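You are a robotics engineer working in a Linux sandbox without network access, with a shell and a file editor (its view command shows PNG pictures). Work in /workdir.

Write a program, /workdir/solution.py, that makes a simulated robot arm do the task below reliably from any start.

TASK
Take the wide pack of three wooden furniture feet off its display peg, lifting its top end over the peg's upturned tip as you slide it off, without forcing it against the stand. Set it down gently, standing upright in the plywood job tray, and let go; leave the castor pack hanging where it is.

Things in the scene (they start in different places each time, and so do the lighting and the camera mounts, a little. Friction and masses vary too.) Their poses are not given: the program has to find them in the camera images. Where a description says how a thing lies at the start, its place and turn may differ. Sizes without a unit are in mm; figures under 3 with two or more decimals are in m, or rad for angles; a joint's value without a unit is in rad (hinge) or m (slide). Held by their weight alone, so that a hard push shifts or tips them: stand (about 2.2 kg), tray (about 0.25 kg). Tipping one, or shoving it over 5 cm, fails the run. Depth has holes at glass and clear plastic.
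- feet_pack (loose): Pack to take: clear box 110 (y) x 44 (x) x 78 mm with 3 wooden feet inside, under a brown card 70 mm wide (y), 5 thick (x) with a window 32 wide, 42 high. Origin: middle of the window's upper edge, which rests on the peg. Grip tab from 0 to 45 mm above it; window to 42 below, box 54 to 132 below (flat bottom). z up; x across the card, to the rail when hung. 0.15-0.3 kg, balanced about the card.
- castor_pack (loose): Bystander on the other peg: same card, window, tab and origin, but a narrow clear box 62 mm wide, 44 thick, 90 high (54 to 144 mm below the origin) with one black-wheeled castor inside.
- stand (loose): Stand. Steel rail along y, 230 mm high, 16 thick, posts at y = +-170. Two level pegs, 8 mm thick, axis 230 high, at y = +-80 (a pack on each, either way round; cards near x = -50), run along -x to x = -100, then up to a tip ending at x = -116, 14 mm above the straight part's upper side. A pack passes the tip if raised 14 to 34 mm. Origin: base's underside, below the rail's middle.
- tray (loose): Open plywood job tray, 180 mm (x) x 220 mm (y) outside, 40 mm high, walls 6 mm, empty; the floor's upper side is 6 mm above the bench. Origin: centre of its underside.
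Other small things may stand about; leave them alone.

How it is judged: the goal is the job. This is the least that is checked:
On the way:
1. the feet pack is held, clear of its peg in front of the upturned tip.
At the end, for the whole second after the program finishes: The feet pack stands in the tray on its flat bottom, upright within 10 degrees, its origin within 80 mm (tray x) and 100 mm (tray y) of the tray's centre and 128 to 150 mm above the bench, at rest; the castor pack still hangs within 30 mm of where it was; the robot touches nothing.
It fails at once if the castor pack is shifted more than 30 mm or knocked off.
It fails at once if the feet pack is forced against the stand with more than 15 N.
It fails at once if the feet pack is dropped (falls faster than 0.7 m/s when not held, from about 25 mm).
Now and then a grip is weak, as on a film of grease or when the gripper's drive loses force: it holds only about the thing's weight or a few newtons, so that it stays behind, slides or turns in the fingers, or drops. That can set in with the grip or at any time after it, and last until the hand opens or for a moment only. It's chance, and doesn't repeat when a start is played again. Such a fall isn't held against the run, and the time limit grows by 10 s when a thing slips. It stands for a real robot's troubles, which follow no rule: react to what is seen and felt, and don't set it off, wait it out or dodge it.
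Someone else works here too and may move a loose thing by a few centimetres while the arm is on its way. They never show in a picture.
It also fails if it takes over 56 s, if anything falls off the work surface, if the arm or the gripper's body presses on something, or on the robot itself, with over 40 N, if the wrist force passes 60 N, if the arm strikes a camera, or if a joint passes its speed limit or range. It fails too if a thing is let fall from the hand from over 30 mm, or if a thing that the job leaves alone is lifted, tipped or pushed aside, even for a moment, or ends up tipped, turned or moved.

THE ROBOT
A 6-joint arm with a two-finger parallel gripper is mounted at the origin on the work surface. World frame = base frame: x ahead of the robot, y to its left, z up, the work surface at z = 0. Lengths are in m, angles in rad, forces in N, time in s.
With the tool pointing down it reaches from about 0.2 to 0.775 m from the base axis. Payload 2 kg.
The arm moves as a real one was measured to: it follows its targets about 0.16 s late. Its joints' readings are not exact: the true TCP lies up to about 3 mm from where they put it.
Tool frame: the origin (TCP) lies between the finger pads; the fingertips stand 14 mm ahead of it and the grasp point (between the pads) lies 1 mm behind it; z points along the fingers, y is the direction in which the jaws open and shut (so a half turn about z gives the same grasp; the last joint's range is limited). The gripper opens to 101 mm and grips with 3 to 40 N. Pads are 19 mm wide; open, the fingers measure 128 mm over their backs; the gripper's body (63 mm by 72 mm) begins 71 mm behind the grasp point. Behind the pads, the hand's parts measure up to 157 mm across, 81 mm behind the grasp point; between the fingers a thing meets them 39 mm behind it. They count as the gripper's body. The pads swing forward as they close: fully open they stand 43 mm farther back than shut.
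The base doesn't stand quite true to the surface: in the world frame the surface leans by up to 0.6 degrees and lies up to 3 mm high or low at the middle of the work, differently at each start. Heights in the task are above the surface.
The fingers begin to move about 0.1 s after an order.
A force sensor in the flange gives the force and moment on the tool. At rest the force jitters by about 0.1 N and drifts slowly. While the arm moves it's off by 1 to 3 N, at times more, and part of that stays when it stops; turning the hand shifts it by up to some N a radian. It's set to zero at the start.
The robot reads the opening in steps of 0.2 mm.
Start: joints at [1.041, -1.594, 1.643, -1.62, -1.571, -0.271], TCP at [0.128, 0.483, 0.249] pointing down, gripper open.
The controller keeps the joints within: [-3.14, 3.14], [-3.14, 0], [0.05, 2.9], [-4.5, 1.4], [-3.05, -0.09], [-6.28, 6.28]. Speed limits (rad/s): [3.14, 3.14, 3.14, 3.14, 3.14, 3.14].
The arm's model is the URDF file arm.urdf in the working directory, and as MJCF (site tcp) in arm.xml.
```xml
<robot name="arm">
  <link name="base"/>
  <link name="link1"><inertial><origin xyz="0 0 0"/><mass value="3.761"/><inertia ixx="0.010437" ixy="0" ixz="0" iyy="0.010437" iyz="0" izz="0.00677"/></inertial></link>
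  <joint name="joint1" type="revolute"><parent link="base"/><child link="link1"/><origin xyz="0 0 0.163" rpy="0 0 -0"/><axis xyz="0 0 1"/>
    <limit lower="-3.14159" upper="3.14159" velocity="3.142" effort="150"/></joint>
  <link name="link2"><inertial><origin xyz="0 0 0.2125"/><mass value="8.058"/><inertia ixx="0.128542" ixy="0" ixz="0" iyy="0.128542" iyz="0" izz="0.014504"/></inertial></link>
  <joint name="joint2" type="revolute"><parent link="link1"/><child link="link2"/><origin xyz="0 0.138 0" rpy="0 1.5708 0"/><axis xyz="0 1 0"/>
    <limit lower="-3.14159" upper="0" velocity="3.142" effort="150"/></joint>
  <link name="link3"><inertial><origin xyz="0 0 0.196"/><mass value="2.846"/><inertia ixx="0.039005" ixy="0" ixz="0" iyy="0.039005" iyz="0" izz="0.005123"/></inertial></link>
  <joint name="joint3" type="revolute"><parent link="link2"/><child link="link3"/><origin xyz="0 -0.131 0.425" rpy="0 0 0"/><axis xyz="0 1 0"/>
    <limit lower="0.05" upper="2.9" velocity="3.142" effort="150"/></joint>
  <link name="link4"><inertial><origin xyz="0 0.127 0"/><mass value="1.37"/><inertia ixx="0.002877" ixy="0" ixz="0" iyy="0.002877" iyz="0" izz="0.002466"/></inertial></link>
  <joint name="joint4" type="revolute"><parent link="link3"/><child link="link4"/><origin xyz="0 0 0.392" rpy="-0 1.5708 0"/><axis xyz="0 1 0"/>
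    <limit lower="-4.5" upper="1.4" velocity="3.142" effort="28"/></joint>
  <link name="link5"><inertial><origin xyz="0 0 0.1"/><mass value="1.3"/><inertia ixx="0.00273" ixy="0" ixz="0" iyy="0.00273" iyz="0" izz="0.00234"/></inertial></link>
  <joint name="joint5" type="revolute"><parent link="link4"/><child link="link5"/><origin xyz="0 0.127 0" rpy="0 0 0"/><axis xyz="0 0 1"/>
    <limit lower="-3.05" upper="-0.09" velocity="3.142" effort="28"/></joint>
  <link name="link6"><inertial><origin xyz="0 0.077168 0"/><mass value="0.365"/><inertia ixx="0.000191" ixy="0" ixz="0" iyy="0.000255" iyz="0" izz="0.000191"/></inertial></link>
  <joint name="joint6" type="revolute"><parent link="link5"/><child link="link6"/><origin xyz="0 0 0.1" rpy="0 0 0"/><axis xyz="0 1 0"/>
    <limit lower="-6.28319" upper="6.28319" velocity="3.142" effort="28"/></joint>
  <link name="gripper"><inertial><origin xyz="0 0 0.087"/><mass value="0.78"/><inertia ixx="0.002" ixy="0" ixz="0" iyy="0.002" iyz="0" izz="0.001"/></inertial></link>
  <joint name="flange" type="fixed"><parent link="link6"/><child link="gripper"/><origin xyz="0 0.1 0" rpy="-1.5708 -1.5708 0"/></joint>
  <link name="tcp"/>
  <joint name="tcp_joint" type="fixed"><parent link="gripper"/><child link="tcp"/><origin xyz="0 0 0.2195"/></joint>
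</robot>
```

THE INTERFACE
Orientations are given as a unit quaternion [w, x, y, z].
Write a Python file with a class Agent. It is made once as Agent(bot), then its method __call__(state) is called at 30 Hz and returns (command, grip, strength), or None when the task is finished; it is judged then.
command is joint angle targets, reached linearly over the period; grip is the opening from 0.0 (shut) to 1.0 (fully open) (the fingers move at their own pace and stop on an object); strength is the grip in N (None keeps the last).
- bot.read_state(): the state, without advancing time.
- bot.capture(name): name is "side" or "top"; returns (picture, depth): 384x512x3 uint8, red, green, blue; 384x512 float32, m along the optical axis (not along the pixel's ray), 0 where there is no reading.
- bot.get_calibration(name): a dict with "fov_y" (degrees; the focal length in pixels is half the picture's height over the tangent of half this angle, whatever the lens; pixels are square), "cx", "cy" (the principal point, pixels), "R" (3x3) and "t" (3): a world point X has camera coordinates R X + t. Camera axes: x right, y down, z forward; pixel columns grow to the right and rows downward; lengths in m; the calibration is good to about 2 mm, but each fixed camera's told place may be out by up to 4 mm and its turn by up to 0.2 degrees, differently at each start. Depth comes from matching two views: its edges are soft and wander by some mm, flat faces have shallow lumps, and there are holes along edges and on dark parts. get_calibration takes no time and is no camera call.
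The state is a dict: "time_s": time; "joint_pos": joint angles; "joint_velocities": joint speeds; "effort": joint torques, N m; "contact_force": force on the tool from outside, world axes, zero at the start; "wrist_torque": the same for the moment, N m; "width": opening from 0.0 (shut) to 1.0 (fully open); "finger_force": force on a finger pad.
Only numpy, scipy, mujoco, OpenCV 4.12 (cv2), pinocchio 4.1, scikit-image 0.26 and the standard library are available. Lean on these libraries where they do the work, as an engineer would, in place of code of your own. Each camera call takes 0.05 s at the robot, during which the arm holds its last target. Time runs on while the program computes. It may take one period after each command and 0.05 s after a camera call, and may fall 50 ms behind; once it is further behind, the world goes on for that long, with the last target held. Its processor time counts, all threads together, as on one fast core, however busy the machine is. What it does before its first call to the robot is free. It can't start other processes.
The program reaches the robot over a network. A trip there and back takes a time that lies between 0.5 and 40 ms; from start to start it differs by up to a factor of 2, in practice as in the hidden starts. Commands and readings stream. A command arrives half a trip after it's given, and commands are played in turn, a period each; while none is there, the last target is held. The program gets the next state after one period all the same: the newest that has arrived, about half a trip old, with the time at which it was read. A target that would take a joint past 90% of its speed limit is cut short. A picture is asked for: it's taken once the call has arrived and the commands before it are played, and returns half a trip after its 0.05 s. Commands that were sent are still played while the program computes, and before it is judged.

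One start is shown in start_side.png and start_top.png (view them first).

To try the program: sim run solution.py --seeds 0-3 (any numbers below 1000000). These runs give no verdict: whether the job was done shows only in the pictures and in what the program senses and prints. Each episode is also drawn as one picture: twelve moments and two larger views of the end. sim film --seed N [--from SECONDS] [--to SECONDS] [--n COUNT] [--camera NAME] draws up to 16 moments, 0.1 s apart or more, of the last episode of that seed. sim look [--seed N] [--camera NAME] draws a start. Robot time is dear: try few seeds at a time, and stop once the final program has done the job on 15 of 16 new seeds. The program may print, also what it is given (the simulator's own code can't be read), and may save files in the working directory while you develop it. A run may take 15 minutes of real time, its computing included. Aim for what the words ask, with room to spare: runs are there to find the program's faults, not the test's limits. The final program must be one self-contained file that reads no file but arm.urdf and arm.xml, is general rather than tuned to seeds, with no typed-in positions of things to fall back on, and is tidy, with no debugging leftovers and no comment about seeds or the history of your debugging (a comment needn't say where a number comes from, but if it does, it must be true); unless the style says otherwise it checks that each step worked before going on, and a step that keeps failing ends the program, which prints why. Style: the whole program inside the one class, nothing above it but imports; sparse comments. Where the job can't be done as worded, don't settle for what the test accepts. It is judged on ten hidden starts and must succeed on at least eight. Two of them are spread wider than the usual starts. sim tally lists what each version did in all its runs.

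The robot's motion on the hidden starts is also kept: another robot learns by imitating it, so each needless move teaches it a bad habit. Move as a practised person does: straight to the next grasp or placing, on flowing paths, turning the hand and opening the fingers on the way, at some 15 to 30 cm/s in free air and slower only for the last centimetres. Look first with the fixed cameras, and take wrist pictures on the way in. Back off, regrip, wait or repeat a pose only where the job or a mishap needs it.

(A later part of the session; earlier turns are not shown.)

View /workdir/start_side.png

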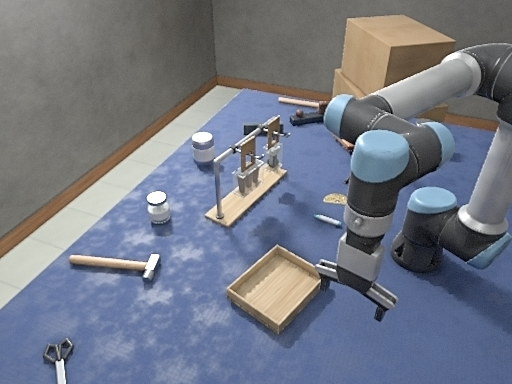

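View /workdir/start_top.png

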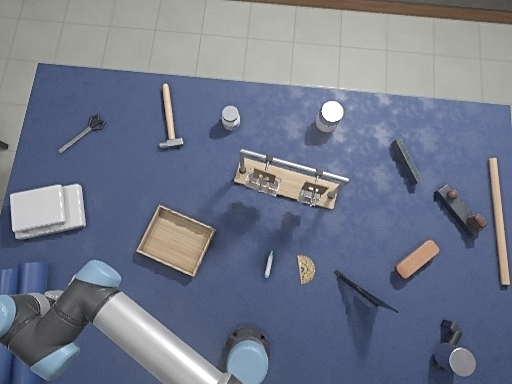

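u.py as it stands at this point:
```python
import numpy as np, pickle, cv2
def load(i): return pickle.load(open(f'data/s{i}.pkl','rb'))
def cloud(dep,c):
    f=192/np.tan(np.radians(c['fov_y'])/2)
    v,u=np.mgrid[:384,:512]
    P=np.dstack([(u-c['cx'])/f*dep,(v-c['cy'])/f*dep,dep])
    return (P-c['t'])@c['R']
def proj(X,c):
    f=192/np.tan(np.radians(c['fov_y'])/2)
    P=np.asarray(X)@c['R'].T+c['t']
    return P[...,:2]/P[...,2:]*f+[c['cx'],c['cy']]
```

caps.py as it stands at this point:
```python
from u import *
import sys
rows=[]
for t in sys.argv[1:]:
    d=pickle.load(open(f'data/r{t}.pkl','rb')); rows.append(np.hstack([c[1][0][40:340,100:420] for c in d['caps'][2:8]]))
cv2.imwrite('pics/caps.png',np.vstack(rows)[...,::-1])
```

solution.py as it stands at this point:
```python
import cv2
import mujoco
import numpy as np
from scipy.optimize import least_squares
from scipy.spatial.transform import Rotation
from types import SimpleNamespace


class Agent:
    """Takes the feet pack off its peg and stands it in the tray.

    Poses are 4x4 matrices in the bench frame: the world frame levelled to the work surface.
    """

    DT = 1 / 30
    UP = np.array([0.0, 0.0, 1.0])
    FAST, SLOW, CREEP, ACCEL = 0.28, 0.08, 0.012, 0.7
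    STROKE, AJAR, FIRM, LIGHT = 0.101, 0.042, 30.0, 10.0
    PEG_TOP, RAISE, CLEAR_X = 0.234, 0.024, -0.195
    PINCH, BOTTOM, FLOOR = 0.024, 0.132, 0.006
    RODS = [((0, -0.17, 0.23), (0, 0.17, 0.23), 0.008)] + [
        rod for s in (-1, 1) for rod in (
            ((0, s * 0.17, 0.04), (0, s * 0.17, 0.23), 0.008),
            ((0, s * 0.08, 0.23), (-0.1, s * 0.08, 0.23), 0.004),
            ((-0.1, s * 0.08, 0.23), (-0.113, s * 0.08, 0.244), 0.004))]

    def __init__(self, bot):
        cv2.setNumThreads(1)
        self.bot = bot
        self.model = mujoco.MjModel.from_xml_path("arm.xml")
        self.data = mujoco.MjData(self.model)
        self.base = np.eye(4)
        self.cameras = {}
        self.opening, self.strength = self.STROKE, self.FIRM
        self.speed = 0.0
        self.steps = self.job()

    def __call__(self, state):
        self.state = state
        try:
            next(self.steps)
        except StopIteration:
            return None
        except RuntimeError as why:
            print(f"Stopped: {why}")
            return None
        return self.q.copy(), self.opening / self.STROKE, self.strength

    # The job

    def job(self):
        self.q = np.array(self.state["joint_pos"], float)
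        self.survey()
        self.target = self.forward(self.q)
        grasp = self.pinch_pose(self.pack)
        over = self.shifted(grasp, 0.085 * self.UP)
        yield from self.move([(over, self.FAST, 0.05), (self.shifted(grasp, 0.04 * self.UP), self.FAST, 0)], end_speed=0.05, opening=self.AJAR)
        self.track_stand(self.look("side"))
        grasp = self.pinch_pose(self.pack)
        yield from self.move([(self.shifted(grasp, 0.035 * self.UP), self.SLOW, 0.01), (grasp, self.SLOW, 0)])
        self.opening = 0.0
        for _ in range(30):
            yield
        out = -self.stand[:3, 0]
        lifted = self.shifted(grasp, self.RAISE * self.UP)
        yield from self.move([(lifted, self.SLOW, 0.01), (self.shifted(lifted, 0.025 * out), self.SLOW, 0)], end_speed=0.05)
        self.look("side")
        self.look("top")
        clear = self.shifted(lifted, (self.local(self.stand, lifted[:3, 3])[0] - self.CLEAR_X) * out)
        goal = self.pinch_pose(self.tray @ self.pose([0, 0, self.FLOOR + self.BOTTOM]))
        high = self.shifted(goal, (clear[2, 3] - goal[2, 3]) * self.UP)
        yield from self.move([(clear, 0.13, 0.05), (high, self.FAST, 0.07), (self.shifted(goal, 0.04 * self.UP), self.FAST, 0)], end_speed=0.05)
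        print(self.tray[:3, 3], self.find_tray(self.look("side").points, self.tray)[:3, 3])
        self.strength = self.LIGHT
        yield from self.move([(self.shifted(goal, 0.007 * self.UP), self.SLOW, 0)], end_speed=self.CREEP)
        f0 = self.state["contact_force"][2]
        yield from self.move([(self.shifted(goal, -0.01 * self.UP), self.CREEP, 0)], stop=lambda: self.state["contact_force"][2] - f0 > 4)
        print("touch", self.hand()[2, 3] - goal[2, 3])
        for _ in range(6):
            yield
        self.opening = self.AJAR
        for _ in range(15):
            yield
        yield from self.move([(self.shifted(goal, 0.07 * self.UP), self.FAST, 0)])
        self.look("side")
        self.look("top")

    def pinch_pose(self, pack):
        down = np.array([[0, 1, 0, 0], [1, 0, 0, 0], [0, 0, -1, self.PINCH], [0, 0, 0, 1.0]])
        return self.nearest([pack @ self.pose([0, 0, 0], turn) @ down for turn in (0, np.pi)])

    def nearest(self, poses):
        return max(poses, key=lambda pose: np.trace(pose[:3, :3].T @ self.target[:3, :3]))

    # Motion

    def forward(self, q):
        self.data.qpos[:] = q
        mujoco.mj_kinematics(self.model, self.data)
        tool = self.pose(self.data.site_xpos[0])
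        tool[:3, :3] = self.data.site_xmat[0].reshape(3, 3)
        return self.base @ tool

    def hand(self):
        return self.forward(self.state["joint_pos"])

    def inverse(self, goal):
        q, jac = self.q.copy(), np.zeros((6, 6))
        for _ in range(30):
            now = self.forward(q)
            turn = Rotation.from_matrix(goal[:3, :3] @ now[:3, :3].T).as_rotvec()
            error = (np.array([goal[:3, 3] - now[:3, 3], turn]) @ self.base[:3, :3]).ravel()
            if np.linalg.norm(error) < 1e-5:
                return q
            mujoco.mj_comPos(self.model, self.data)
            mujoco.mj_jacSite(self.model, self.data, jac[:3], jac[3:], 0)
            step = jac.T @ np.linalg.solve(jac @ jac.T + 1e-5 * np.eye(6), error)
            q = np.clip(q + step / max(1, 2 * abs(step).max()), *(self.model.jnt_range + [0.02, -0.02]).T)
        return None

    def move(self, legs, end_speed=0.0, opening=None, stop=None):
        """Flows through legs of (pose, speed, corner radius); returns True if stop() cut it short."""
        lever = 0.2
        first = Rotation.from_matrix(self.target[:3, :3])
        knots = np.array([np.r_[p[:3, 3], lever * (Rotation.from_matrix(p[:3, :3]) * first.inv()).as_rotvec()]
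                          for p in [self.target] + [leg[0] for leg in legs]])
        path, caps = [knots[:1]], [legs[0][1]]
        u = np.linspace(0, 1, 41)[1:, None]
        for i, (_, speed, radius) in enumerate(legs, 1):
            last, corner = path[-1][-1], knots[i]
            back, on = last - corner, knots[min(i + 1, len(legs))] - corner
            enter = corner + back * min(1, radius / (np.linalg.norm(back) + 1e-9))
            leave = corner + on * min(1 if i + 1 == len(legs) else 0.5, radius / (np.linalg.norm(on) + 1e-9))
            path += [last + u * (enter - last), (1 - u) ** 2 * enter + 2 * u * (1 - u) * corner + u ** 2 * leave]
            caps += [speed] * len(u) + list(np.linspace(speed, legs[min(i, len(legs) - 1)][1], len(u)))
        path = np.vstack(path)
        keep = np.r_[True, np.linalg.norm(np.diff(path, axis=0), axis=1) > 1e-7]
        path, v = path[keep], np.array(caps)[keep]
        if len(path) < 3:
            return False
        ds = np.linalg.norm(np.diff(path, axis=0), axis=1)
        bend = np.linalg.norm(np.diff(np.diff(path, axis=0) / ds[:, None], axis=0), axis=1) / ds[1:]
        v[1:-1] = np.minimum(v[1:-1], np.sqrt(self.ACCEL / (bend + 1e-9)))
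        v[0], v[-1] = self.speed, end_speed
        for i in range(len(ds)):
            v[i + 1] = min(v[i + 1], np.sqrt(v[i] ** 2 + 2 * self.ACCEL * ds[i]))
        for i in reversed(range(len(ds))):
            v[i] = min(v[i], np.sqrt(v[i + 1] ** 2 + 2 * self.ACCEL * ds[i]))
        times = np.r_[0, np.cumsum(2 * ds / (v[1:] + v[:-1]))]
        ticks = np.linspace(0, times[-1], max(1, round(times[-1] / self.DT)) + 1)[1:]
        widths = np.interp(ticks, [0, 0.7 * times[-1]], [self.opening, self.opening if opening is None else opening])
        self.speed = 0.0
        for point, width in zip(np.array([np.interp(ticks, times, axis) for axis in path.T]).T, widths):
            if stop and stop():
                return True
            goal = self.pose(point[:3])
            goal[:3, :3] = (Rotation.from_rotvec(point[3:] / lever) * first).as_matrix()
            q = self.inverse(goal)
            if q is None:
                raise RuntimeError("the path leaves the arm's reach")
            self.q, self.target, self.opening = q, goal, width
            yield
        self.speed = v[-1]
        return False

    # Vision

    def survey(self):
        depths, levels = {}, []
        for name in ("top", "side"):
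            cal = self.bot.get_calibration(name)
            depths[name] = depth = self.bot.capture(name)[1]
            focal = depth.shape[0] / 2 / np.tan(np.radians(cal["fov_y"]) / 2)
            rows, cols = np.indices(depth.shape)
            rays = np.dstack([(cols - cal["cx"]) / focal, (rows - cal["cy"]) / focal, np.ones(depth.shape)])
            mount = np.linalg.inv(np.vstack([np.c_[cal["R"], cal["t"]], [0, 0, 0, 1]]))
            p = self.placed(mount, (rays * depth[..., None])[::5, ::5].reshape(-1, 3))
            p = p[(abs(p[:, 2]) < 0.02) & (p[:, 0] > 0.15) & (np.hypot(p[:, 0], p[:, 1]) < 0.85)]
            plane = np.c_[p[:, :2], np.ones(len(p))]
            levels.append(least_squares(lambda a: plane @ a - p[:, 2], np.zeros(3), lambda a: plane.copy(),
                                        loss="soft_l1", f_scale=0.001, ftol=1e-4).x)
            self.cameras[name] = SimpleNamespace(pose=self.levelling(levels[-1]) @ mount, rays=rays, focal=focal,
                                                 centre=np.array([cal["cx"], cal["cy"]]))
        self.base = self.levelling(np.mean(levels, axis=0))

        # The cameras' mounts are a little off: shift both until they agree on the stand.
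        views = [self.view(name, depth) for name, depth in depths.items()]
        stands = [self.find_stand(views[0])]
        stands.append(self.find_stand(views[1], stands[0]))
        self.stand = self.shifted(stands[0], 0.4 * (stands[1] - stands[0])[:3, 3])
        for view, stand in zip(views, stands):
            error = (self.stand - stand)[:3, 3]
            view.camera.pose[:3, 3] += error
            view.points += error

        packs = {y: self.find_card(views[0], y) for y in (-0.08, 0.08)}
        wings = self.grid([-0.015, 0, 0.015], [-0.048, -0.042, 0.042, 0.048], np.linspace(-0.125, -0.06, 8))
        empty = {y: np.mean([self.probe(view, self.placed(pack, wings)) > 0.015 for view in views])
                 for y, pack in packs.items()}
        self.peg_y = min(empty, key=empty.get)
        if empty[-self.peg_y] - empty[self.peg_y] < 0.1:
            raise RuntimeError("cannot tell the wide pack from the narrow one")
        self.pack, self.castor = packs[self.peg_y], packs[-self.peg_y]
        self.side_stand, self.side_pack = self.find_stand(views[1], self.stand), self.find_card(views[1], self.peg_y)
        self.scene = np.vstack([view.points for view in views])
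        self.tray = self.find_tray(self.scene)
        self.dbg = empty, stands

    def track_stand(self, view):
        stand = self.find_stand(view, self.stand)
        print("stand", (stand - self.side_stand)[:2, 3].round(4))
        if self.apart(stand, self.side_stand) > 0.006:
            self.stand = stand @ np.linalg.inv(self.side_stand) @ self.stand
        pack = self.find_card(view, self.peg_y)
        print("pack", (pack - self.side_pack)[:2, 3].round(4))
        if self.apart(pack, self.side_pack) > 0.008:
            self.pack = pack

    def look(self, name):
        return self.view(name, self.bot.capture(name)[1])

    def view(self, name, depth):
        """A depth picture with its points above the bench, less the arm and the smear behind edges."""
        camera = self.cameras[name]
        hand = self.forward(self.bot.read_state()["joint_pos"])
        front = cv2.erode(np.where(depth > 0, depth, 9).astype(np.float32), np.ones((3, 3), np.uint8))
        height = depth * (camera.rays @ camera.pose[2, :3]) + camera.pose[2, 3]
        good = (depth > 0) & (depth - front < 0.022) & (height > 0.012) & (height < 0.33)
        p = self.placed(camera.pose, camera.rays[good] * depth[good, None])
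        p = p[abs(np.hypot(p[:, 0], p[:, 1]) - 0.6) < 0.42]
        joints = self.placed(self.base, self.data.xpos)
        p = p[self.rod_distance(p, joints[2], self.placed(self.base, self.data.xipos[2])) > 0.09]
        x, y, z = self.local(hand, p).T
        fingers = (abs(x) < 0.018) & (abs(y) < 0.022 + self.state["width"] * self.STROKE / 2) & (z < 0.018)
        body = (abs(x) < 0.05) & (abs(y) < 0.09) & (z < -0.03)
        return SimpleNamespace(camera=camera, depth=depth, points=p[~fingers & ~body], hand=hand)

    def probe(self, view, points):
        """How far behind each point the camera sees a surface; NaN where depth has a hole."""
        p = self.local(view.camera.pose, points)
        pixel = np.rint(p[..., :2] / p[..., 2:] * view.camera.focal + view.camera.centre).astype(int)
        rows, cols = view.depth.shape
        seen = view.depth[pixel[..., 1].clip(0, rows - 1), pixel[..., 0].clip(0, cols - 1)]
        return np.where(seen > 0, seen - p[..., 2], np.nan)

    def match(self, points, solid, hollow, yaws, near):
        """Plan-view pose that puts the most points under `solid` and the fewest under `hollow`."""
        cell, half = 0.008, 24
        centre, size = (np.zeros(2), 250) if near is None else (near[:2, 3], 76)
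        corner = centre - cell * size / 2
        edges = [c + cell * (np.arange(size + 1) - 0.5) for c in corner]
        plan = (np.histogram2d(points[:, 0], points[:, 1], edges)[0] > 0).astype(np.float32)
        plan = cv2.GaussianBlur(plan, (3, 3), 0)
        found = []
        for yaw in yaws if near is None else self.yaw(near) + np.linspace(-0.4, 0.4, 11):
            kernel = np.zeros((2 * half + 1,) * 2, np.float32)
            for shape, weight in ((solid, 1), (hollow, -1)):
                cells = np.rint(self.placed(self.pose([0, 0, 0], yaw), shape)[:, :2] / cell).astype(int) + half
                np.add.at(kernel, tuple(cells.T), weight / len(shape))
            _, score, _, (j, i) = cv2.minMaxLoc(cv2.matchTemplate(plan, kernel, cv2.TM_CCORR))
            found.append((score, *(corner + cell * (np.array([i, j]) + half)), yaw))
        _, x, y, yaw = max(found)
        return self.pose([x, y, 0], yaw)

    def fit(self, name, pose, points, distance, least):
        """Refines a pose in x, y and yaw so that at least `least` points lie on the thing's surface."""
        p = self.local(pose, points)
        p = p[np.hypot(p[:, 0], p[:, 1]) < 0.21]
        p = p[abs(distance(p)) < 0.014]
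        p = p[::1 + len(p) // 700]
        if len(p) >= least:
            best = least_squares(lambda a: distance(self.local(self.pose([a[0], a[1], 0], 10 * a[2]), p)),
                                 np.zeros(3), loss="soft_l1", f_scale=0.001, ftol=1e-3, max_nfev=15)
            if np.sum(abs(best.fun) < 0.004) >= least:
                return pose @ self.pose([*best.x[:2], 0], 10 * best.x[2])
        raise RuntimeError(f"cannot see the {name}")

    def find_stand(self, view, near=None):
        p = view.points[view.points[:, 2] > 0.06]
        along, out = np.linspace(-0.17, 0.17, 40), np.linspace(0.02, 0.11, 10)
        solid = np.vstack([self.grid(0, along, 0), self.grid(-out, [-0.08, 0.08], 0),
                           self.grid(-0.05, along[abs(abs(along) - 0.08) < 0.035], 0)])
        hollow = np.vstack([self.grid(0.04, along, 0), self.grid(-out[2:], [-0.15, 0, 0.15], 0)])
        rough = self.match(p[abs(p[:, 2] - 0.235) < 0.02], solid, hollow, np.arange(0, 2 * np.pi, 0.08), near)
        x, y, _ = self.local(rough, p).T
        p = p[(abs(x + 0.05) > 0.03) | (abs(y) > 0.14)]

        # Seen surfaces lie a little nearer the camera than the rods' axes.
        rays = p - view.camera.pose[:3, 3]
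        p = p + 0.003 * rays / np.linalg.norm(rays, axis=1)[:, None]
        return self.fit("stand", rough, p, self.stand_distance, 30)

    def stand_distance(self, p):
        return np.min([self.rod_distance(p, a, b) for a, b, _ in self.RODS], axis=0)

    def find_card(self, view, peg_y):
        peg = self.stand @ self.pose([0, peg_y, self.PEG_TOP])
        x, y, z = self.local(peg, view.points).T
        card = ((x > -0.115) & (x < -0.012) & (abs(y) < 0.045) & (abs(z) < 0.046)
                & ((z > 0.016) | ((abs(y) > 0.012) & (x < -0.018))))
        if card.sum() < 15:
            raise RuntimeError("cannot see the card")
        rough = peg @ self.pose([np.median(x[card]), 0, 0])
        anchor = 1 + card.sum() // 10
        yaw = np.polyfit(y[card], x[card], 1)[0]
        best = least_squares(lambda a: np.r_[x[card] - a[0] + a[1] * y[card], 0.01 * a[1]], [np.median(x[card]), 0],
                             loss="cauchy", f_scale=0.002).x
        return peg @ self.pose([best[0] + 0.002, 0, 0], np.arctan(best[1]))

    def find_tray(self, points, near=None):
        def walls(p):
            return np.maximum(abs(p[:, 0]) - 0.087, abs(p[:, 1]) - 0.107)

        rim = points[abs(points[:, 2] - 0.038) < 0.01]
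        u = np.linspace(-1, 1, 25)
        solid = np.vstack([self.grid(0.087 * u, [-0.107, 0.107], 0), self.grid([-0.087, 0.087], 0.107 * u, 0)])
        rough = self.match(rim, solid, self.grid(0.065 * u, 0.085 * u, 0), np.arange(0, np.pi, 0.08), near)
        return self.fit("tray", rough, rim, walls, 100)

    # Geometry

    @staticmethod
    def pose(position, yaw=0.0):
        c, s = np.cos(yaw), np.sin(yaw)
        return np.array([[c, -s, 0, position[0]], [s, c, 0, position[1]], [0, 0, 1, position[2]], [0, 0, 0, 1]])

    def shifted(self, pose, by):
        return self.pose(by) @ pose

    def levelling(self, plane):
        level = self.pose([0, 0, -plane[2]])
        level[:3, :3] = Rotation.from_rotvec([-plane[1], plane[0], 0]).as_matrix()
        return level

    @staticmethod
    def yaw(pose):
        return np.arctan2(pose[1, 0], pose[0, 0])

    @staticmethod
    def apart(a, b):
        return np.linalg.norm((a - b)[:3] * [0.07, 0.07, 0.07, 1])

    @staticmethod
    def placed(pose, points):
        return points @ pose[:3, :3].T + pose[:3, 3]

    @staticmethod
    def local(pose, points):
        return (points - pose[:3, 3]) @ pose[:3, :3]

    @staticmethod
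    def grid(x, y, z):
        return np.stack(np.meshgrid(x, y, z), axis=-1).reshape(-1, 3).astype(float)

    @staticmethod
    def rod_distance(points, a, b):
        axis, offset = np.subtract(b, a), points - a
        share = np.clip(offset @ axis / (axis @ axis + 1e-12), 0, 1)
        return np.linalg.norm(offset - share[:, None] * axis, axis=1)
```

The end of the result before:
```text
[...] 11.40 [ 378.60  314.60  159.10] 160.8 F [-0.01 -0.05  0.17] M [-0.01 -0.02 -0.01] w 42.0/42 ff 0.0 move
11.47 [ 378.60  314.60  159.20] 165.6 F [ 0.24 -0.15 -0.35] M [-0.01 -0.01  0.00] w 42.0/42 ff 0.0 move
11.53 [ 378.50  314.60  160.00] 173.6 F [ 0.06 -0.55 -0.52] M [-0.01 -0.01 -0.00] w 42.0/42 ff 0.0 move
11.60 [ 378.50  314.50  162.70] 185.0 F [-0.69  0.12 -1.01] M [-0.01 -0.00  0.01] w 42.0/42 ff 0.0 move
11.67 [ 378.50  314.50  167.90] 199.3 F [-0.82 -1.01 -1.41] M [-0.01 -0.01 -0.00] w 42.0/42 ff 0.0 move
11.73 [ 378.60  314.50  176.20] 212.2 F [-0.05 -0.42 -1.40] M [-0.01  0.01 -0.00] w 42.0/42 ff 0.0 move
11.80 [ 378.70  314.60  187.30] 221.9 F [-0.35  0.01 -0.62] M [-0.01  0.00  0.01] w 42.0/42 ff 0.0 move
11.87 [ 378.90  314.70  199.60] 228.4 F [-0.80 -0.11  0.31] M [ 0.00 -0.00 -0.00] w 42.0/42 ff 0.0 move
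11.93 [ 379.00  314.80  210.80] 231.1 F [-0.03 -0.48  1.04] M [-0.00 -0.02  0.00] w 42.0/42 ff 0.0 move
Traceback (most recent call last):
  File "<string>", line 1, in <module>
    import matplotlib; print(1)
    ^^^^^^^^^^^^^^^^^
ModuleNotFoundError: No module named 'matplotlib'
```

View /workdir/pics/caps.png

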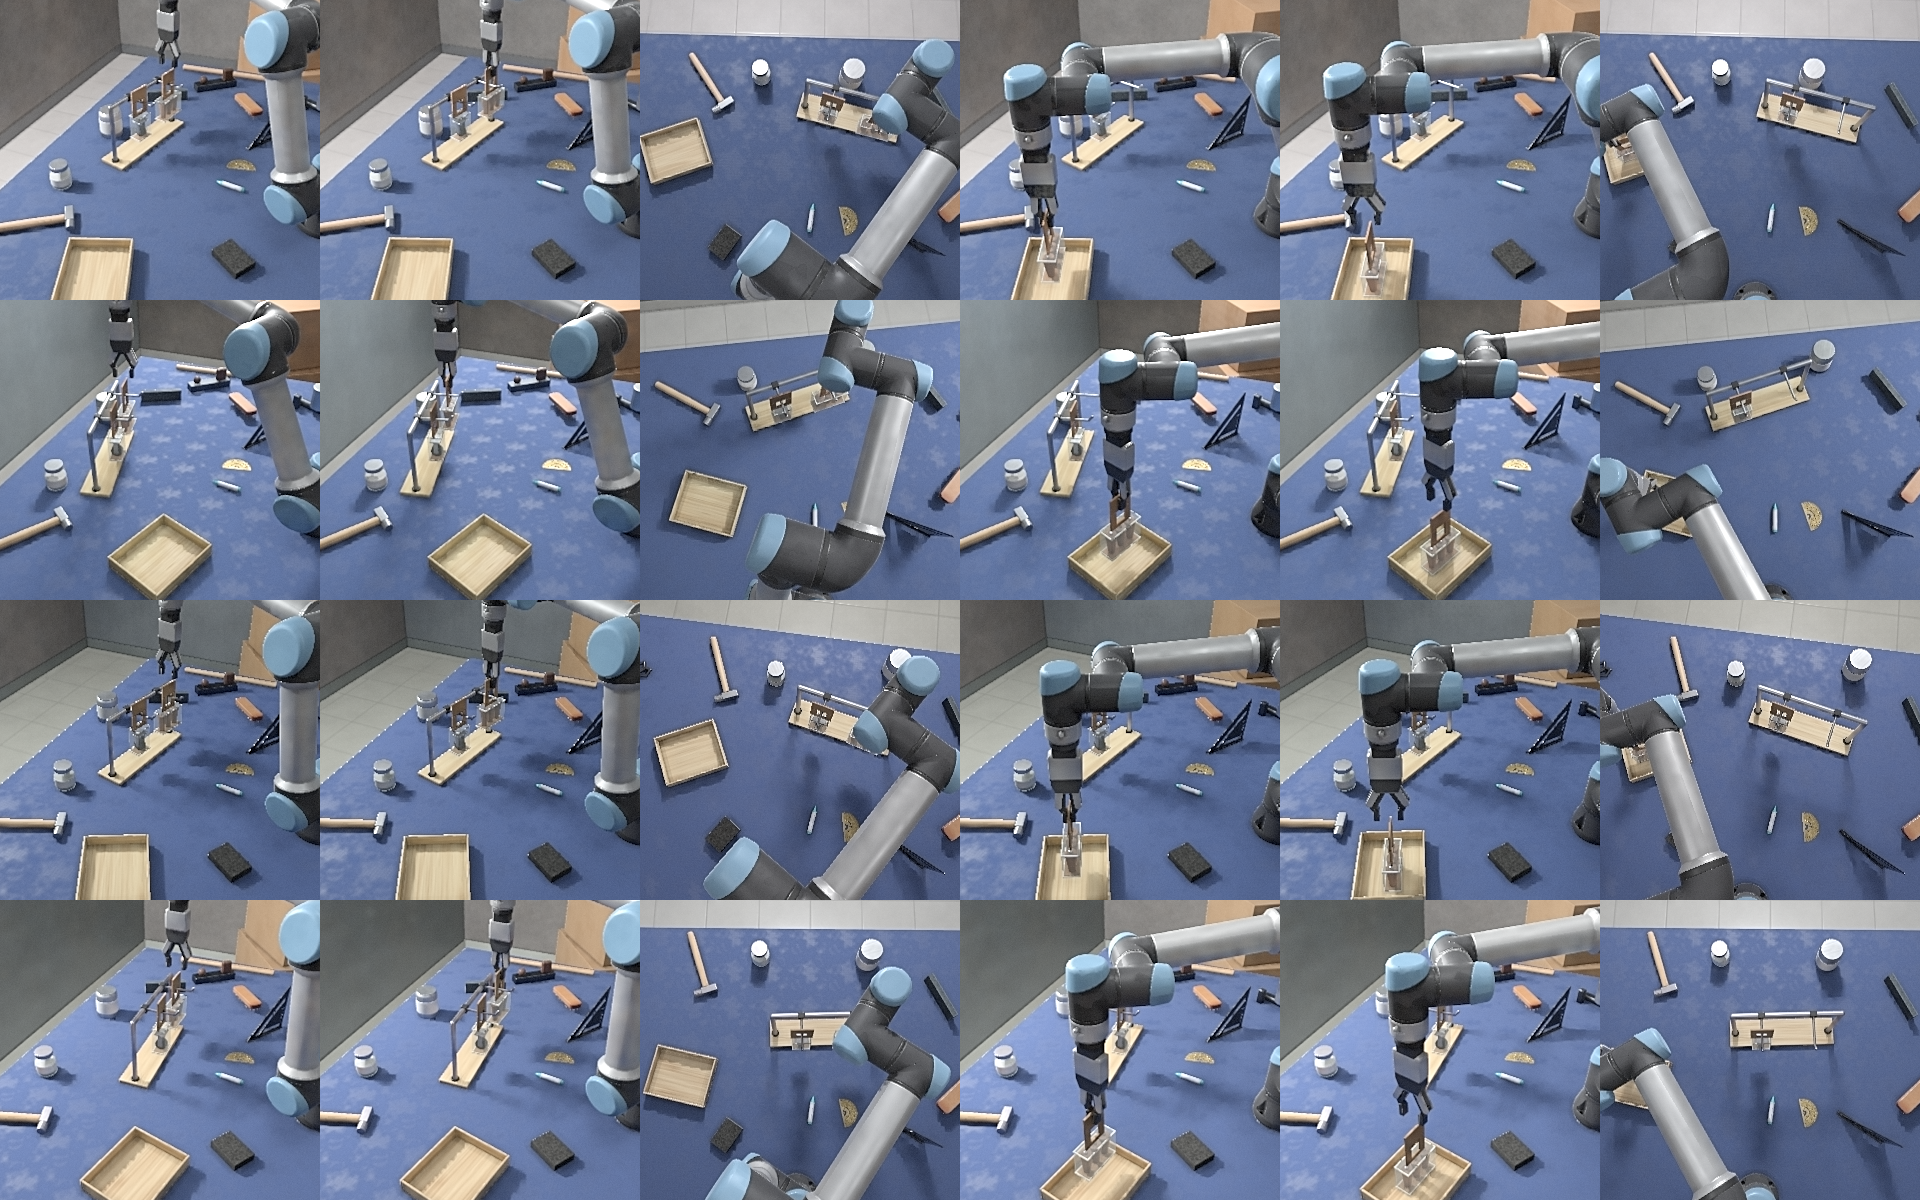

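```bash
cd /workdir; cat > ed.py <<'E'
s=open('solution.py').read()
def between(a,b,new):
    global s
    i=s.index(a); j=s.index(b,i); s=s[:i]+new+s[j:]
def rep(a,b):
    global s
    assert s.count(a)==1,a
    s=s.replace(a,b)
between('import cv2','class Agent','''from collections import deque
from itertools import product
from types import SimpleNamespace

import cv2
import mujoco
import numpy as np
from scipy.optimize import least_squares
from scipy.spatial.transform import Rotation


''')
between('    FAST, SLOW','    def __init__','''    FAST, SLIDE, SLOW, GLANCE, CREEP, ACCEL = 0.28, 0.12, 0.08, 0.05, 0.008, 0.7
    STROKE, AJAR, FIRM, LIGHT = 0.101, 0.042, 35.0, 6.0
    PEG_TOP, RAISE, PAST_TIP, LANE = 0.234, 0.024, -0.135, -0.2
    PINCH, BOTTOM, FLOOR = 0.024, 0.132, 0.006
    RODS = [((0, -0.17, 0.23), (0, 0.17, 0.23))] + [
        rod for s in (-1, 1) for rod in (
            ((0, s * 0.17, 0.04), (0, s * 0.17, 0.23)),
            ((0, s * 0.08, 0.23), (-0.1, s * 0.08, 0.23)),
            ((-0.1, s * 0.08, 0.23), (-0.113, s * 0.08, 0.244)))]

''')
rep('''        self.speed = 0.0
        self.steps''','''        self.speed = 0.0
        self.forces = deque(maxlen=12)
        self.steps''')
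rep('''        self.state = state
''','''        self.state = state
        self.forces.append(state["contact_force"])
''')
between('    def job(','    # Motion','''    def job(self):
        self.q = np.array(self.state["joint_pos"], float)
        self.survey()
        self.home = self.target = self.forward(self.q)
        for _ in range(4):
            way_out = yield from (self.unhook() if self.hanging() else self.pick_up())
            if way_out and (yield from self.carry(way_out)) and (yield from self.set_down()):
                return
            yield from self.search()
            if self.in_tray():
                return
        raise RuntimeError("the pack is still not standing in the tray after four tries")

    def unhook(self):
        """Takes the pack off its peg; returns the legs that lead away from the stand, or None if it is lost."""
        grasp = self.peg_grasp()
        yield from self.move([(self.raised(grasp, 0.09), self.FAST, 0.05), (self.raised(grasp, 0.04), self.FAST, 0)],
                             self.GLANCE, self.AJAR)
        for _ in range(3):
            if not self.track_stand(self.look("side")):
                return self.mishap("the pack is no longer on its peg")
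            grasp = self.peg_grasp()
            above = self.raised(grasp, 0.9 * (self.target - grasp)[2, 3])
            if (yield from self.move([(above, self.SLIDE, 0.008), (grasp, self.SLOW, 0)], stop=self.guard(6))):
                return self.mishap("the fingers met something on the way down")
            if (yield from self.close(0.005)) and (yield from self.slide_off()):
                return self.lane()
            yield from self.release(self.AJAR)
        raise RuntimeError("the pack would not come off its peg in three grips")

    def slide_off(self):
        start, pushed = self.target, self.guard(8)
        lifted = self.raised(start, self.RAISE)
        x = self.local(self.stand, start[:3, 3])[0]
        legs = [(lifted, self.SLOW, 0.01), (self.along_peg(lifted, max(x - 0.022, min(x, -0.09))), self.SLOW, 0)]
        stopped = yield from self.move(legs, self.GLANCE, stop=lambda: pushed() or not self.gripping())
        for _ in range(3):
            sag = self.track_slip(self.look("side"))
            if stopped or sag > 0.006:
                break
            pushed, load = self.guard(4), self.force(6)[2]
            if not (yield from self.move(
                    [(self.along_peg(lifted, self.PAST_TIP), self.SLIDE, 0)], self.SLIDE,
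                    stop=lambda: pushed() or not self.gripping() or self.force(3)[2] - load > 1.3)):
                return True
            stopped = pushed() or not self.gripping()
        if self.holding():
            x = max(self.local(self.stand, self.target[:3, 3])[0], -0.07)
            back = self.along_peg(self.target, x)
            down = self.raised(self.along_peg(start, x), np.clip(sag + 0.002, 0.002, self.RAISE))
            yield from self.move([(back, self.SLOW, 0)])
            yield from self.move([(down, 0.03, 0)], stop=self.guard(4))
        return self.mishap("the pack slipped or caught on the peg")

    def lane(self):
        exit_pose = self.along_peg(self.target, self.LANE)
        legs = [(exit_pose, 0.18, 0.06)]
        line = self.local(self.stand, np.linspace(exit_pose[:3, 3], self.tray[:3, 3], 40))
        line[:, 2] = self.PEG_TOP
        if self.stand_distance(line).min() < 0.075:
            aside = np.copysign(0.19, line[-1, 1]) - line[0, 1]
            legs.append((self.shifted(exit_pose, aside * self.stand[:3, 1]), self.FAST, 0.12))
        return legs

    def pick_up(self):
        """Picks a fallen pack up however it lies; returns the leg that lifts it, or None."""
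        grasp, thickness = self.loose_grasp()
        near = grasp @ self.pose([0, 0, -0.06])
        height = max(near[2, 3] + 0.03, self.skyline(self.target, near) + 0.07)
        legs = [(self.at_height(near, height), self.FAST, 0.06), (near, 0.2, 0)]
        if self.target[2, 3] < height:
            legs.insert(0, (self.at_height(self.target, height), self.FAST, 0.04))
        yield from self.move(legs, self.SLOW, self.gap_for(thickness))
        if (yield from self.move([(grasp, 0.05, 0)], stop=self.guard(6))):
            return self.mishap("the fingers met something on the way in")
        if not (yield from self.close(thickness)):
            return None
        return [(self.raised(grasp, 0.03), self.SLOW, 0.01), (self.at_height(grasp, 0.27), 0.2, 0.04)]

    def close(self, thickness):
        self.opening, self.strength, self.thickness = 0.0, self.FIRM, thickness
        firm = 0
        for _ in range(30):
            yield
            firm = firm + 1 if self.gripping() else 0
            if firm == 2:
                self.in_hand = np.linalg.inv(self.target) @ self.pack
                return True
        return self.mishap("no firm grip on the card")

    def release(self, gap):
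        self.opening = gap
        for _ in range(45):
            yield
            if self.gap() > gap - 0.018:
                return
        raise RuntimeError("the fingers do not open")

    def carry(self, legs):
        last = legs[-1][0]
        self.turn = min(np.arange(4) * np.pi / 2, key=lambda turn: self.place_cost(turn, last))
        goal = self.place_pose(self.turn)
        height = self.skyline(last, goal) + goal[2, 3] + 0.03
        if height > last[2, 3]:
            legs = legs + [(self.at_height(last, height), self.FAST, 0.04)]
        over = self.at_height(goal, max(height, goal[2, 3] + 0.1))
        legs = legs + [(over, self.FAST, 0.07), (self.raised(goal, 0.05), self.FAST, 0)]
        if (yield from self.move(legs, self.GLANCE, stop=lambda: not self.holding())):
            return self.mishap("the pack fell from the fingers")
        return True

    def set_down(self):
        view = self.look("side")
        self.tray = self.find_tray(view.points, self.tray)
        slipped = self.track_slip(view) != 0
        goal, pushed = self.place_pose(self.turn), self.guard(3.5)
        above = self.raised(goal, 0.8 * (self.target - goal)[2, 3])
        legs = [(above, 0.15, 0.02), (self.raised(goal, 0.01 if slipped else 0.004), self.SLOW, 0)]
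        landed = yield from self.move(legs, self.CREEP, stop=lambda: pushed() or not self.holding())
        if not landed:
            landed = yield from self.move([(self.raised(goal, -0.015), self.CREEP, 0)], stop=self.feel_floor)
        if not self.holding():
            return self.mishap("the pack fell from the fingers")
        if not landed:
            raise RuntimeError("felt no tray floor under the pack")
        self.aim(self.hand())
        self.pack = self.target @ self.in_hand
        yield from self.release(self.gap_for(self.thickness))
        yield from self.move([(self.target @ self.pose([0, 0, -0.065]), self.FAST, 0)])
        view = self.look("side")
        self.tray = self.find_tray(view.points, self.tray)
        if self.pack_seen([view], self.pack) and self.in_tray():
            return True
        return self.mishap("the pack does not stand where it was put")

    def feel_floor(self):
        self.strength = self.LIGHT if self.thickness < 0.01 else self.FIRM
        return self.force(1)[2] - self.force(12)[2] > 1.6 or not self.holding()

    def search(self):
        yield from self.release(max(self.opening, self.AJAR))
        back = self.target @ self.pose([0, 0, -0.05])
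        height = max(back[2, 3], 0.25, self.skyline(back, self.home) + 0.07)
        aside = self.at_height(self.home, height)
        way = (aside - back)[:3, 3]
        partway = self.shifted(aside, -way * max(0, 1 - 0.35 / (np.linalg.norm(way) + 1e-9)) * [1, 1, 0])
        first = [(back, 0.15, 0.03), (self.at_height(back, height), self.FAST, 0.05), (partway, self.FAST, 0)]
        for legs, least in ((first, 0.75), ([(aside, self.FAST, 0)], 0.3)):
            yield from self.move(legs)
            if self.find_pack(least):
                return
        raise RuntimeError("cannot find the pack")

    @staticmethod
    def mishap(what):
        print(f"Mishap: {what}")

    # Senses and checks

    def gap(self):
        return self.state["width"] * self.STROKE

    def holding(self):
        return 0.4 * self.thickness < self.gap() < self.thickness + 0.005

    def gripping(self):
        return self.holding() and self.state["finger_force"] > 0.4 * self.strength

    def force(self, samples):
        return np.median(list(self.forces)[-samples:], axis=0)

    def guard(self, limit):
        rest = self.force(6)
        return lambda: np.linalg.norm(self.force(1) - rest) > limit

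    def hanging(self):
        return self.pack[2, 3] > self.PEG_TOP - 0.02

    def in_tray(self):
        x, y, z = self.local(self.tray, self.pack[:3, 3])
        return (abs(x) < 0.07 and abs(y) < 0.09 and abs(z - self.FLOOR - self.BOTTOM) < 0.01
                and self.pack[2, 2] > np.cos(0.15))

    # Where to put the hand

    def gap_for(self, thickness):
        return min(self.STROKE, max(self.AJAR, thickness + 0.026))

    def card_grasp(self, turn, lean):
        """Jaws across the card (turn 0, pi) or on its edges (+-pi/2), the hand leaning about the jaws' axis."""
        down = np.array([[0, 1, 0, 0], [1, 0, 0, 0], [0, 0, -1, 0], [0, 0, 0, 1.0]])
        return self.pack @ self.pose([0, 0, self.PINCH], turn) @ down @ self.motion([0, 0, 0, 0, lean, 0])

    def peg_grasp(self):
        grasp = min((self.card_grasp(turn, 0) for turn in (0, np.pi)), key=lambda g: self.apart(g, self.target))
        roomy = -0.072 < self.local(self.stand, grasp[:3, 3])[0] < -0.035
        return grasp if roomy else self.raised(grasp, 0.01)

    def loose_grasp(self):
        options = []
        for quarter, lean in product(range(4), np.radians([0, -25, 25, -45, 45, -60, 60, -75, 75])):
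            # Pads stand farther back when open on the card's edges; a leaning pinch keeps its corner off the palm.
            thickness, reach = (0.07, 0.015) if quarter % 2 else (0.005, -0.012 * abs(np.sin(lean)))
            grasp = self.card_grasp(quarter * np.pi / 2, lean) @ self.pose([0, 0, reach])
            tilt = np.arccos(np.clip(-grasp[2, 2], -1, 1))
            if tilt < 1.0 and abs(grasp[2, 1]) < 0.6 and not self.blocked(grasp, thickness):
                cost = tilt ** 2 + lean ** 2 + 0.3 * (quarter % 2) + 0.05 * self.travel(grasp)
                options.append((cost, grasp, thickness))
        cost, grasp, thickness = min(options, key=lambda option: option[0], default=(np.inf, None, None))
        if np.isinf(cost):
            raise RuntimeError("the fallen pack lies where the hand cannot take it safely")
        return grasp, thickness

    def blocked(self, grasp, thickness):
        x, y, z = self.local(grasp, self.scene).T
        tip = 0.003 if thickness > 0.01 else 0.016
        fingers = (abs(x) < 0.014) & (abs(y) < self.gap_for(thickness) / 2 + 0.017) & (z < tip)
        links = (abs(x) < 0.022) & (abs(y) < 0.083) & (z < -0.05)
        body = (np.hypot(x, y) < 0.05) & (z < -0.068)
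        wrist = np.linalg.norm([x, y, z + 0.3], axis=0) < 0.15
        return np.sum(fingers | links | body | wrist) > 3

    def along_peg(self, pose, x):
        return self.shifted(pose, (x - self.local(self.stand, pose[:3, 3])[0]) * self.stand[:3, 0])

    def place_pose(self, turn):
        return self.tray @ self.pose([0, 0, self.FLOOR + self.BOTTOM], turn) @ np.linalg.inv(self.in_hand)

    def place_cost(self, turn, start):
        goal = self.place_pose(turn)
        swing = Rotation.from_matrix(goal[:3, :3] @ start[:3, :3].T).magnitude()
        return swing + 0.6 * abs(np.sin(turn)) + 0.1 * self.travel(goal)

    def travel(self, goal):
        q = self.inverse(goal)
        awkward = q is None or abs(q[4] + np.pi / 2) > 1.1 or not 0.3 < q[2] < 2.6
        return np.inf if awkward else np.linalg.norm(q - self.q)

    def skyline(self, a, b):
        """Height of the tallest thing under the way from a to b."""
        flat = np.array([1, 1, 0])
        heights = self.scene[self.rod_distance(self.scene * flat, a[:3, 3] * flat, b[:3, 3] * flat) < 0.065, 2]
        return np.sort(np.r_[heights, np.zeros(8)])[-8]

''')
rep('''            q = self.inverse(goal)
            if q is None:
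                raise RuntimeError("the path leaves the arm's reach")
            self.q, self.target, self.opening = q, goal, width
''','''            self.aim(goal)
            self.opening = width
''')
rep('''    def move(''','''    def aim(self, goal):
        q = self.inverse(goal)
        if q is None or abs(q - self.q).max() > 2.7 * self.DT:
            raise RuntimeError("the path leaves the arm's reach")
        self.q, self.target = q, goal

    def move(''')
between('        self.pack, self.castor =','    def look(','''        self.pack = packs[self.peg_y]
        self.seen_stand = self.find_stand(views[1], self.stand)
        self.first_depths = depths
        self.map_scene(views)
        self.tray = self.find_tray(self.scene)

    def map_scene(self, views):
        points = np.vstack([view.points for view in views])
        p = self.local(self.pack, points)
        box = np.all(abs(p - [0, 0, -0.093]) < [0.032, 0.065, 0.049], axis=1)
        self.scene = points[~box & (self.pack_distance(p) > 0.016)]

    def track_stand(self, view):
        stand = self.find_stand(view, self.stand)
        if self.apart(stand, self.seen_stand) > 0.006:
            self.stand = stand @ np.linalg.inv(self.seen_stand) @ self.stand
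            self.seen_stand, self.scene = stand, view.points
        pack = self.find_card(view, self.peg_y)
        if pack is not None and self.apart(pack, self.pack) > 0.005:
            self.pack = pack
        return pack is not None

    def track_slip(self, view):
        """Updates how the pack sits in the fingers; returns how far it has sunk."""
        sags, rolls, _ = self.grid(np.arange(-0.008, 0.04, 0.002), np.arange(-6, 7) * 0.06, 0).T
        poses = view.hand @ self.motion(np.outer(rolls, [0, 0, 0, 0, 1, 0])) @ self.in_hand
        poses[:, 2, 3] -= sags
        points = self.pack_points([view], self.placed(view.hand @ self.in_hand, -0.04 * self.UP), 0.09)
        best = np.argmax(self.pack_score([view], points, poses, 0.004) - 0.3 * abs(rolls))
        if abs(sags[best]) < 0.005 and abs(rolls[best]) < 0.1:
            return 0.0
        self.in_hand = np.linalg.inv(view.hand) @ poses[best]
        return sags[best]

''')
rep('''        fingers = (abs(x) < 0.018) & (abs(y) < 0.022 + self.state["width"] * self.STROKE / 2) & (z < 0.018)''',
'''        fingers = (abs(x) < 0.018) & (abs(abs(y) - self.gap() / 2 - 0.008) < 0.015) & (z < 0.018)''')
rep("SimpleNamespace(camera=camera,","SimpleNamespace(name=name, camera=camera,")
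rep("for a, b, _ in self.RODS","for a, b in self.RODS")
rep('''        wings =''','''        if any(pack is None for pack in packs.values()):
            raise RuntimeError("cannot see a card on each peg")
        wings =''')
between('        if card.sum() < 15','    def find_tray','''        if np.sum(card & (z > 0.016)) < 10:
            return None
        return peg @ self.pose([np.percentile(x[card], 40) + 0.002, 0, 0])

    def pack_points(self, views, centre, radius):
        p = np.vstack([view.points for view in views])
        p = p[np.linalg.norm(p - centre, axis=1) < radius]
        s, t = self.local(self.stand, p), self.local(self.tray, p)
        castor = (abs(s[:, 1] + self.peg_y) < 0.05) & (s[:, 0] > -0.12) & (s[:, 2] > 0.16)
        tray = (abs(self.wall_distance(t)) < 0.009) & (t[:, 2] < 0.046)
        p = p[(self.stand_distance(s) > 0.011) & ~castor & ~tray]
        return p[::1 + len(p) // 400]

    @staticmethod
    def pack_distance(p):
        """Distance to the parts of the pack that give depth: the card and the box's upper rim."""
        x, y, z = abs(p[..., 0]), abs(p[..., 1]), p[..., 2]
        outside = np.maximum(y - 0.035, abs(z + 0.0045) - 0.0495)
        window = np.minimum(0.016 - y, 0.021 - abs(z + 0.021))
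        card = (x - 0.002).clip(0) ** 2 + np.maximum(outside, window).clip(0) ** 2
        rim = np.maximum(x - 0.021, y - 0.054) ** 2 + (z + 0.055) ** 2
        return np.sqrt(np.minimum(card, rim))

    def pack_evidence(self, view, poses):
        """Shares of the box that fall on depth holes, and of the box and the card that are seen to be empty space."""
        box = self.probe(view, self.placed(poses, self.grid(
            [-0.019, 0.019], np.linspace(-0.051, 0.051, 7), np.linspace(-0.128, -0.06, 6))))
        card = self.probe(view, self.placed(poses, self.grid(0, [-0.028, -0.022, 0.022, 0.028],
                                                             np.linspace(-0.045, 0.04, 8))))
        return np.isnan(box).mean(-1), (box > 0.004).mean(-1), (card > 0.015).mean(-1)

    def pack_score(self, views, points, poses, blur):
        distance = self.pack_distance(self.local(poses, points))
        score = 2 * np.exp(-0.5 * (distance / blur) ** 2).sum(-1) / max(len(points), 50)
        for view in views:
            holes, no_box, no_card = self.pack_evidence(view, poses)
            score += (0.5 * holes - no_box - 0.3 * no_card) / len(views)
        return score

    def pack_seen(self, views, pose, least=0.5):
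        holes, no_box, _ = self.pack_evidence(views[0], pose)
        points = self.pack_points(views, pose[:3, 3], 0.09)
        return holes > least and no_box < 0.25 and np.sum(self.pack_distance(self.local(pose, points)) < 0.006) > 30

    def find_pack(self, least):
        """Looks for the pack on its peg, then wherever its clear box has made a new hole in the depth."""
        views = [self.look("top"), self.look("side")]
        self.tray = self.find_tray(np.vstack([view.points for view in views]), self.tray)
        self.stand = self.seen_stand = self.find_stand(views[0], self.stand)
        pack = self.find_card(views[0], self.peg_y)
        if pack is None:
            fits = [self.fit_pack(views, centre) for centre in self.new_holes(views[0])]
            fits = [fit for fit in fits if self.pack_seen(views, fit[1], least)]
            if not fits:
                return False
            pack = max(fits, key=lambda fit: fit[0])[1]
        self.pack = pack
        self.map_scene(views)
        return True

    def new_holes(self, view):
        holes = cv2.medianBlur(((view.depth == 0) & (self.first_depths[view.name] > 0)).astype(np.uint8), 9)
        _, _, stats, centres = cv2.connectedComponentsWithStats(holes)
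        order = 1 + np.argsort(-stats[1:, cv2.CC_STAT_AREA])
        cols, rows = centres[order[stats[order, cv2.CC_STAT_AREA] > 80]].astype(int).T
        eye, rays = view.camera.pose[:3, 3], view.camera.rays[rows, cols] @ view.camera.pose[:3, :3].T
        spots = eye + rays * (0.035 - eye[2]) / rays[:, 2:]
        return spots[abs(np.hypot(spots[:, 0], spots[:, 1]) - 0.55) < 0.35][:3]

    def fit_pack(self, views, centre):
        rng = np.random.default_rng(0)
        points = self.pack_points(views, centre, 0.15)
        origin = self.pose([0, 0, 0.093])
        fits = []
        for rest in ([0, 0, 0.041, 0, 0, 0], [0, 0, 0.024, 0, np.pi / 2, 0], [0, 0, 0.057, np.pi / 2, 0, 0]):
            boxes = np.array([self.pose([*centre[:2], 0], yaw) for yaw in np.arange(0, 6.28, 0.13)]) @ self.motion(rest)
            for spread in np.geomspace(0.012, 0.001, 10):
                scores = self.pack_score(views, points, boxes @ origin, max(spread, 0.003))
                best = boxes[np.argmax(scores)]
                steps = rng.normal(size=(150, 6)) * spread * [0.7, 0.7, 0.7, 12, 12, 12]
                boxes = best @ self.motion(np.vstack([np.zeros(6), steps]))
            fits.append((scores.max(), best @ origin))
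        return max(fits, key=lambda fit: fit[0])

''')
between('        def walls(p)','        rim = points','')
rep('''rim, walls, 100)
''','''rim, self.wall_distance, 100)

    @staticmethod
    def wall_distance(p):
        return np.maximum(abs(p[:, 0]) - 0.087, abs(p[:, 1]) - 0.107)
''')
between('    def levelling','    @staticmethod\n    def yaw','''    def raised(self, pose, by):
        return self.shifted(pose, by * self.UP)

    def at_height(self, pose, height):
        return self.raised(pose, height - pose[2, 3])

    @staticmethod
    def motion(steps):
        """Pose(s) from (x, y, z, rotation vector)."""
        steps = np.array(steps, float)
        poses = np.tile(np.eye(4), steps.shape[:-1] + (1, 1))
        poses[..., :3, :3], poses[..., :3, 3] = Rotation.from_rotvec(steps[..., 3:]).as_matrix(), steps[..., :3]
        return poses

    def levelling(self, plane):
        return self.motion([0, 0, -plane[2], -plane[1], plane[0], 0])

''')
rep("points @ pose[:3, :3].T + pose[:3, 3]","points @ np.swapaxes(pose[..., :3, :3], -1, -2) + (pose[:, None, :3, 3] if pose.ndim > 2 else pose[:3, 3])")
rep("(points - pose[:3, 3]) @ pose[:3, :3]","(points - (pose[:, None, :3, 3] if pose.ndim > 2 else pose[:3, 3])) @ pose[..., :3, :3]")
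open('solution.py','w').write(s)
E
python ed.py
cat > off2.py <<'E'
from u import *
import time, sys
src=open('solution.py').read().replace("        if abs(sags[best]) <","        print('  sag',sags[best].round(4),rolls[best],len(points))\n        if abs(sags[best]) <")
exec(src)
np.set_printoptions(precision=4,suppress=True,linewidth=200)
for t in sys.argv[1:]:
    d=pickle.load(open(f'data/r{t}.pkl','rb')); caps=d['caps']
    class B:
        k=0
        read_state=lambda:caps[B.k][2]; get_calibration=lambda n:d['cal'][n]; capture=lambda n:caps[n=='side'][1]
    a=Agent(B); a.state=caps[0][2]; a.survey(); a.q=a.state['joint_pos']; a.target=a.hand()
    ih=np.linalg.inv(a.peg_grasp())@a.pack; print(t)
    for k in (3,5):
        B.k=k; a.state=caps[k][2]
        for dz in (0,0.01,0.024):
            a.in_hand=a.pose([0,0,-dz])@ih; t0=time.process_time(); a.track_slip(a.view('side',caps[k][1][1]))
    print(time.process_time()-t0)
E
OMP_NUM_THREADS=1 python off2.py 16545 29123 83456 42149
```

```text
16545
  sag 0.0 0.0 164
  sag 0.01 0.0 164
  sag 0.024 0.0 164
  sag -0.006 0.0 276
  sag 0.004 0.0 288
  sag 0.018 0.0 288
0.006660015000000019
29123
  sag 0.0 0.0 124
  sag 0.01 0.0 125
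  sag 0.024 0.0 126
  sag -0.006 0.0 372
  sag 0.004 0.0 378
  sag 0.018 0.0 378
0.0075988439999999935
83456
  sag 0.002 0.0 156
  sag 0.014 0.06 156
  sag 0.026 0.0 155
  sag -0.006 0.0 195
  sag 0.004 0.0 198
  sag 0.018 0.0 196
0.005910795999999996
42149
  sag 0.0 0.0 147
  sag 0.01 0.0 148
  sag 0.024 0.0 148
  sag -0.004 0.0 210
  sag 0.006 0.0 213
  sag 0.02 0.0 213
0.006467074999999989
```

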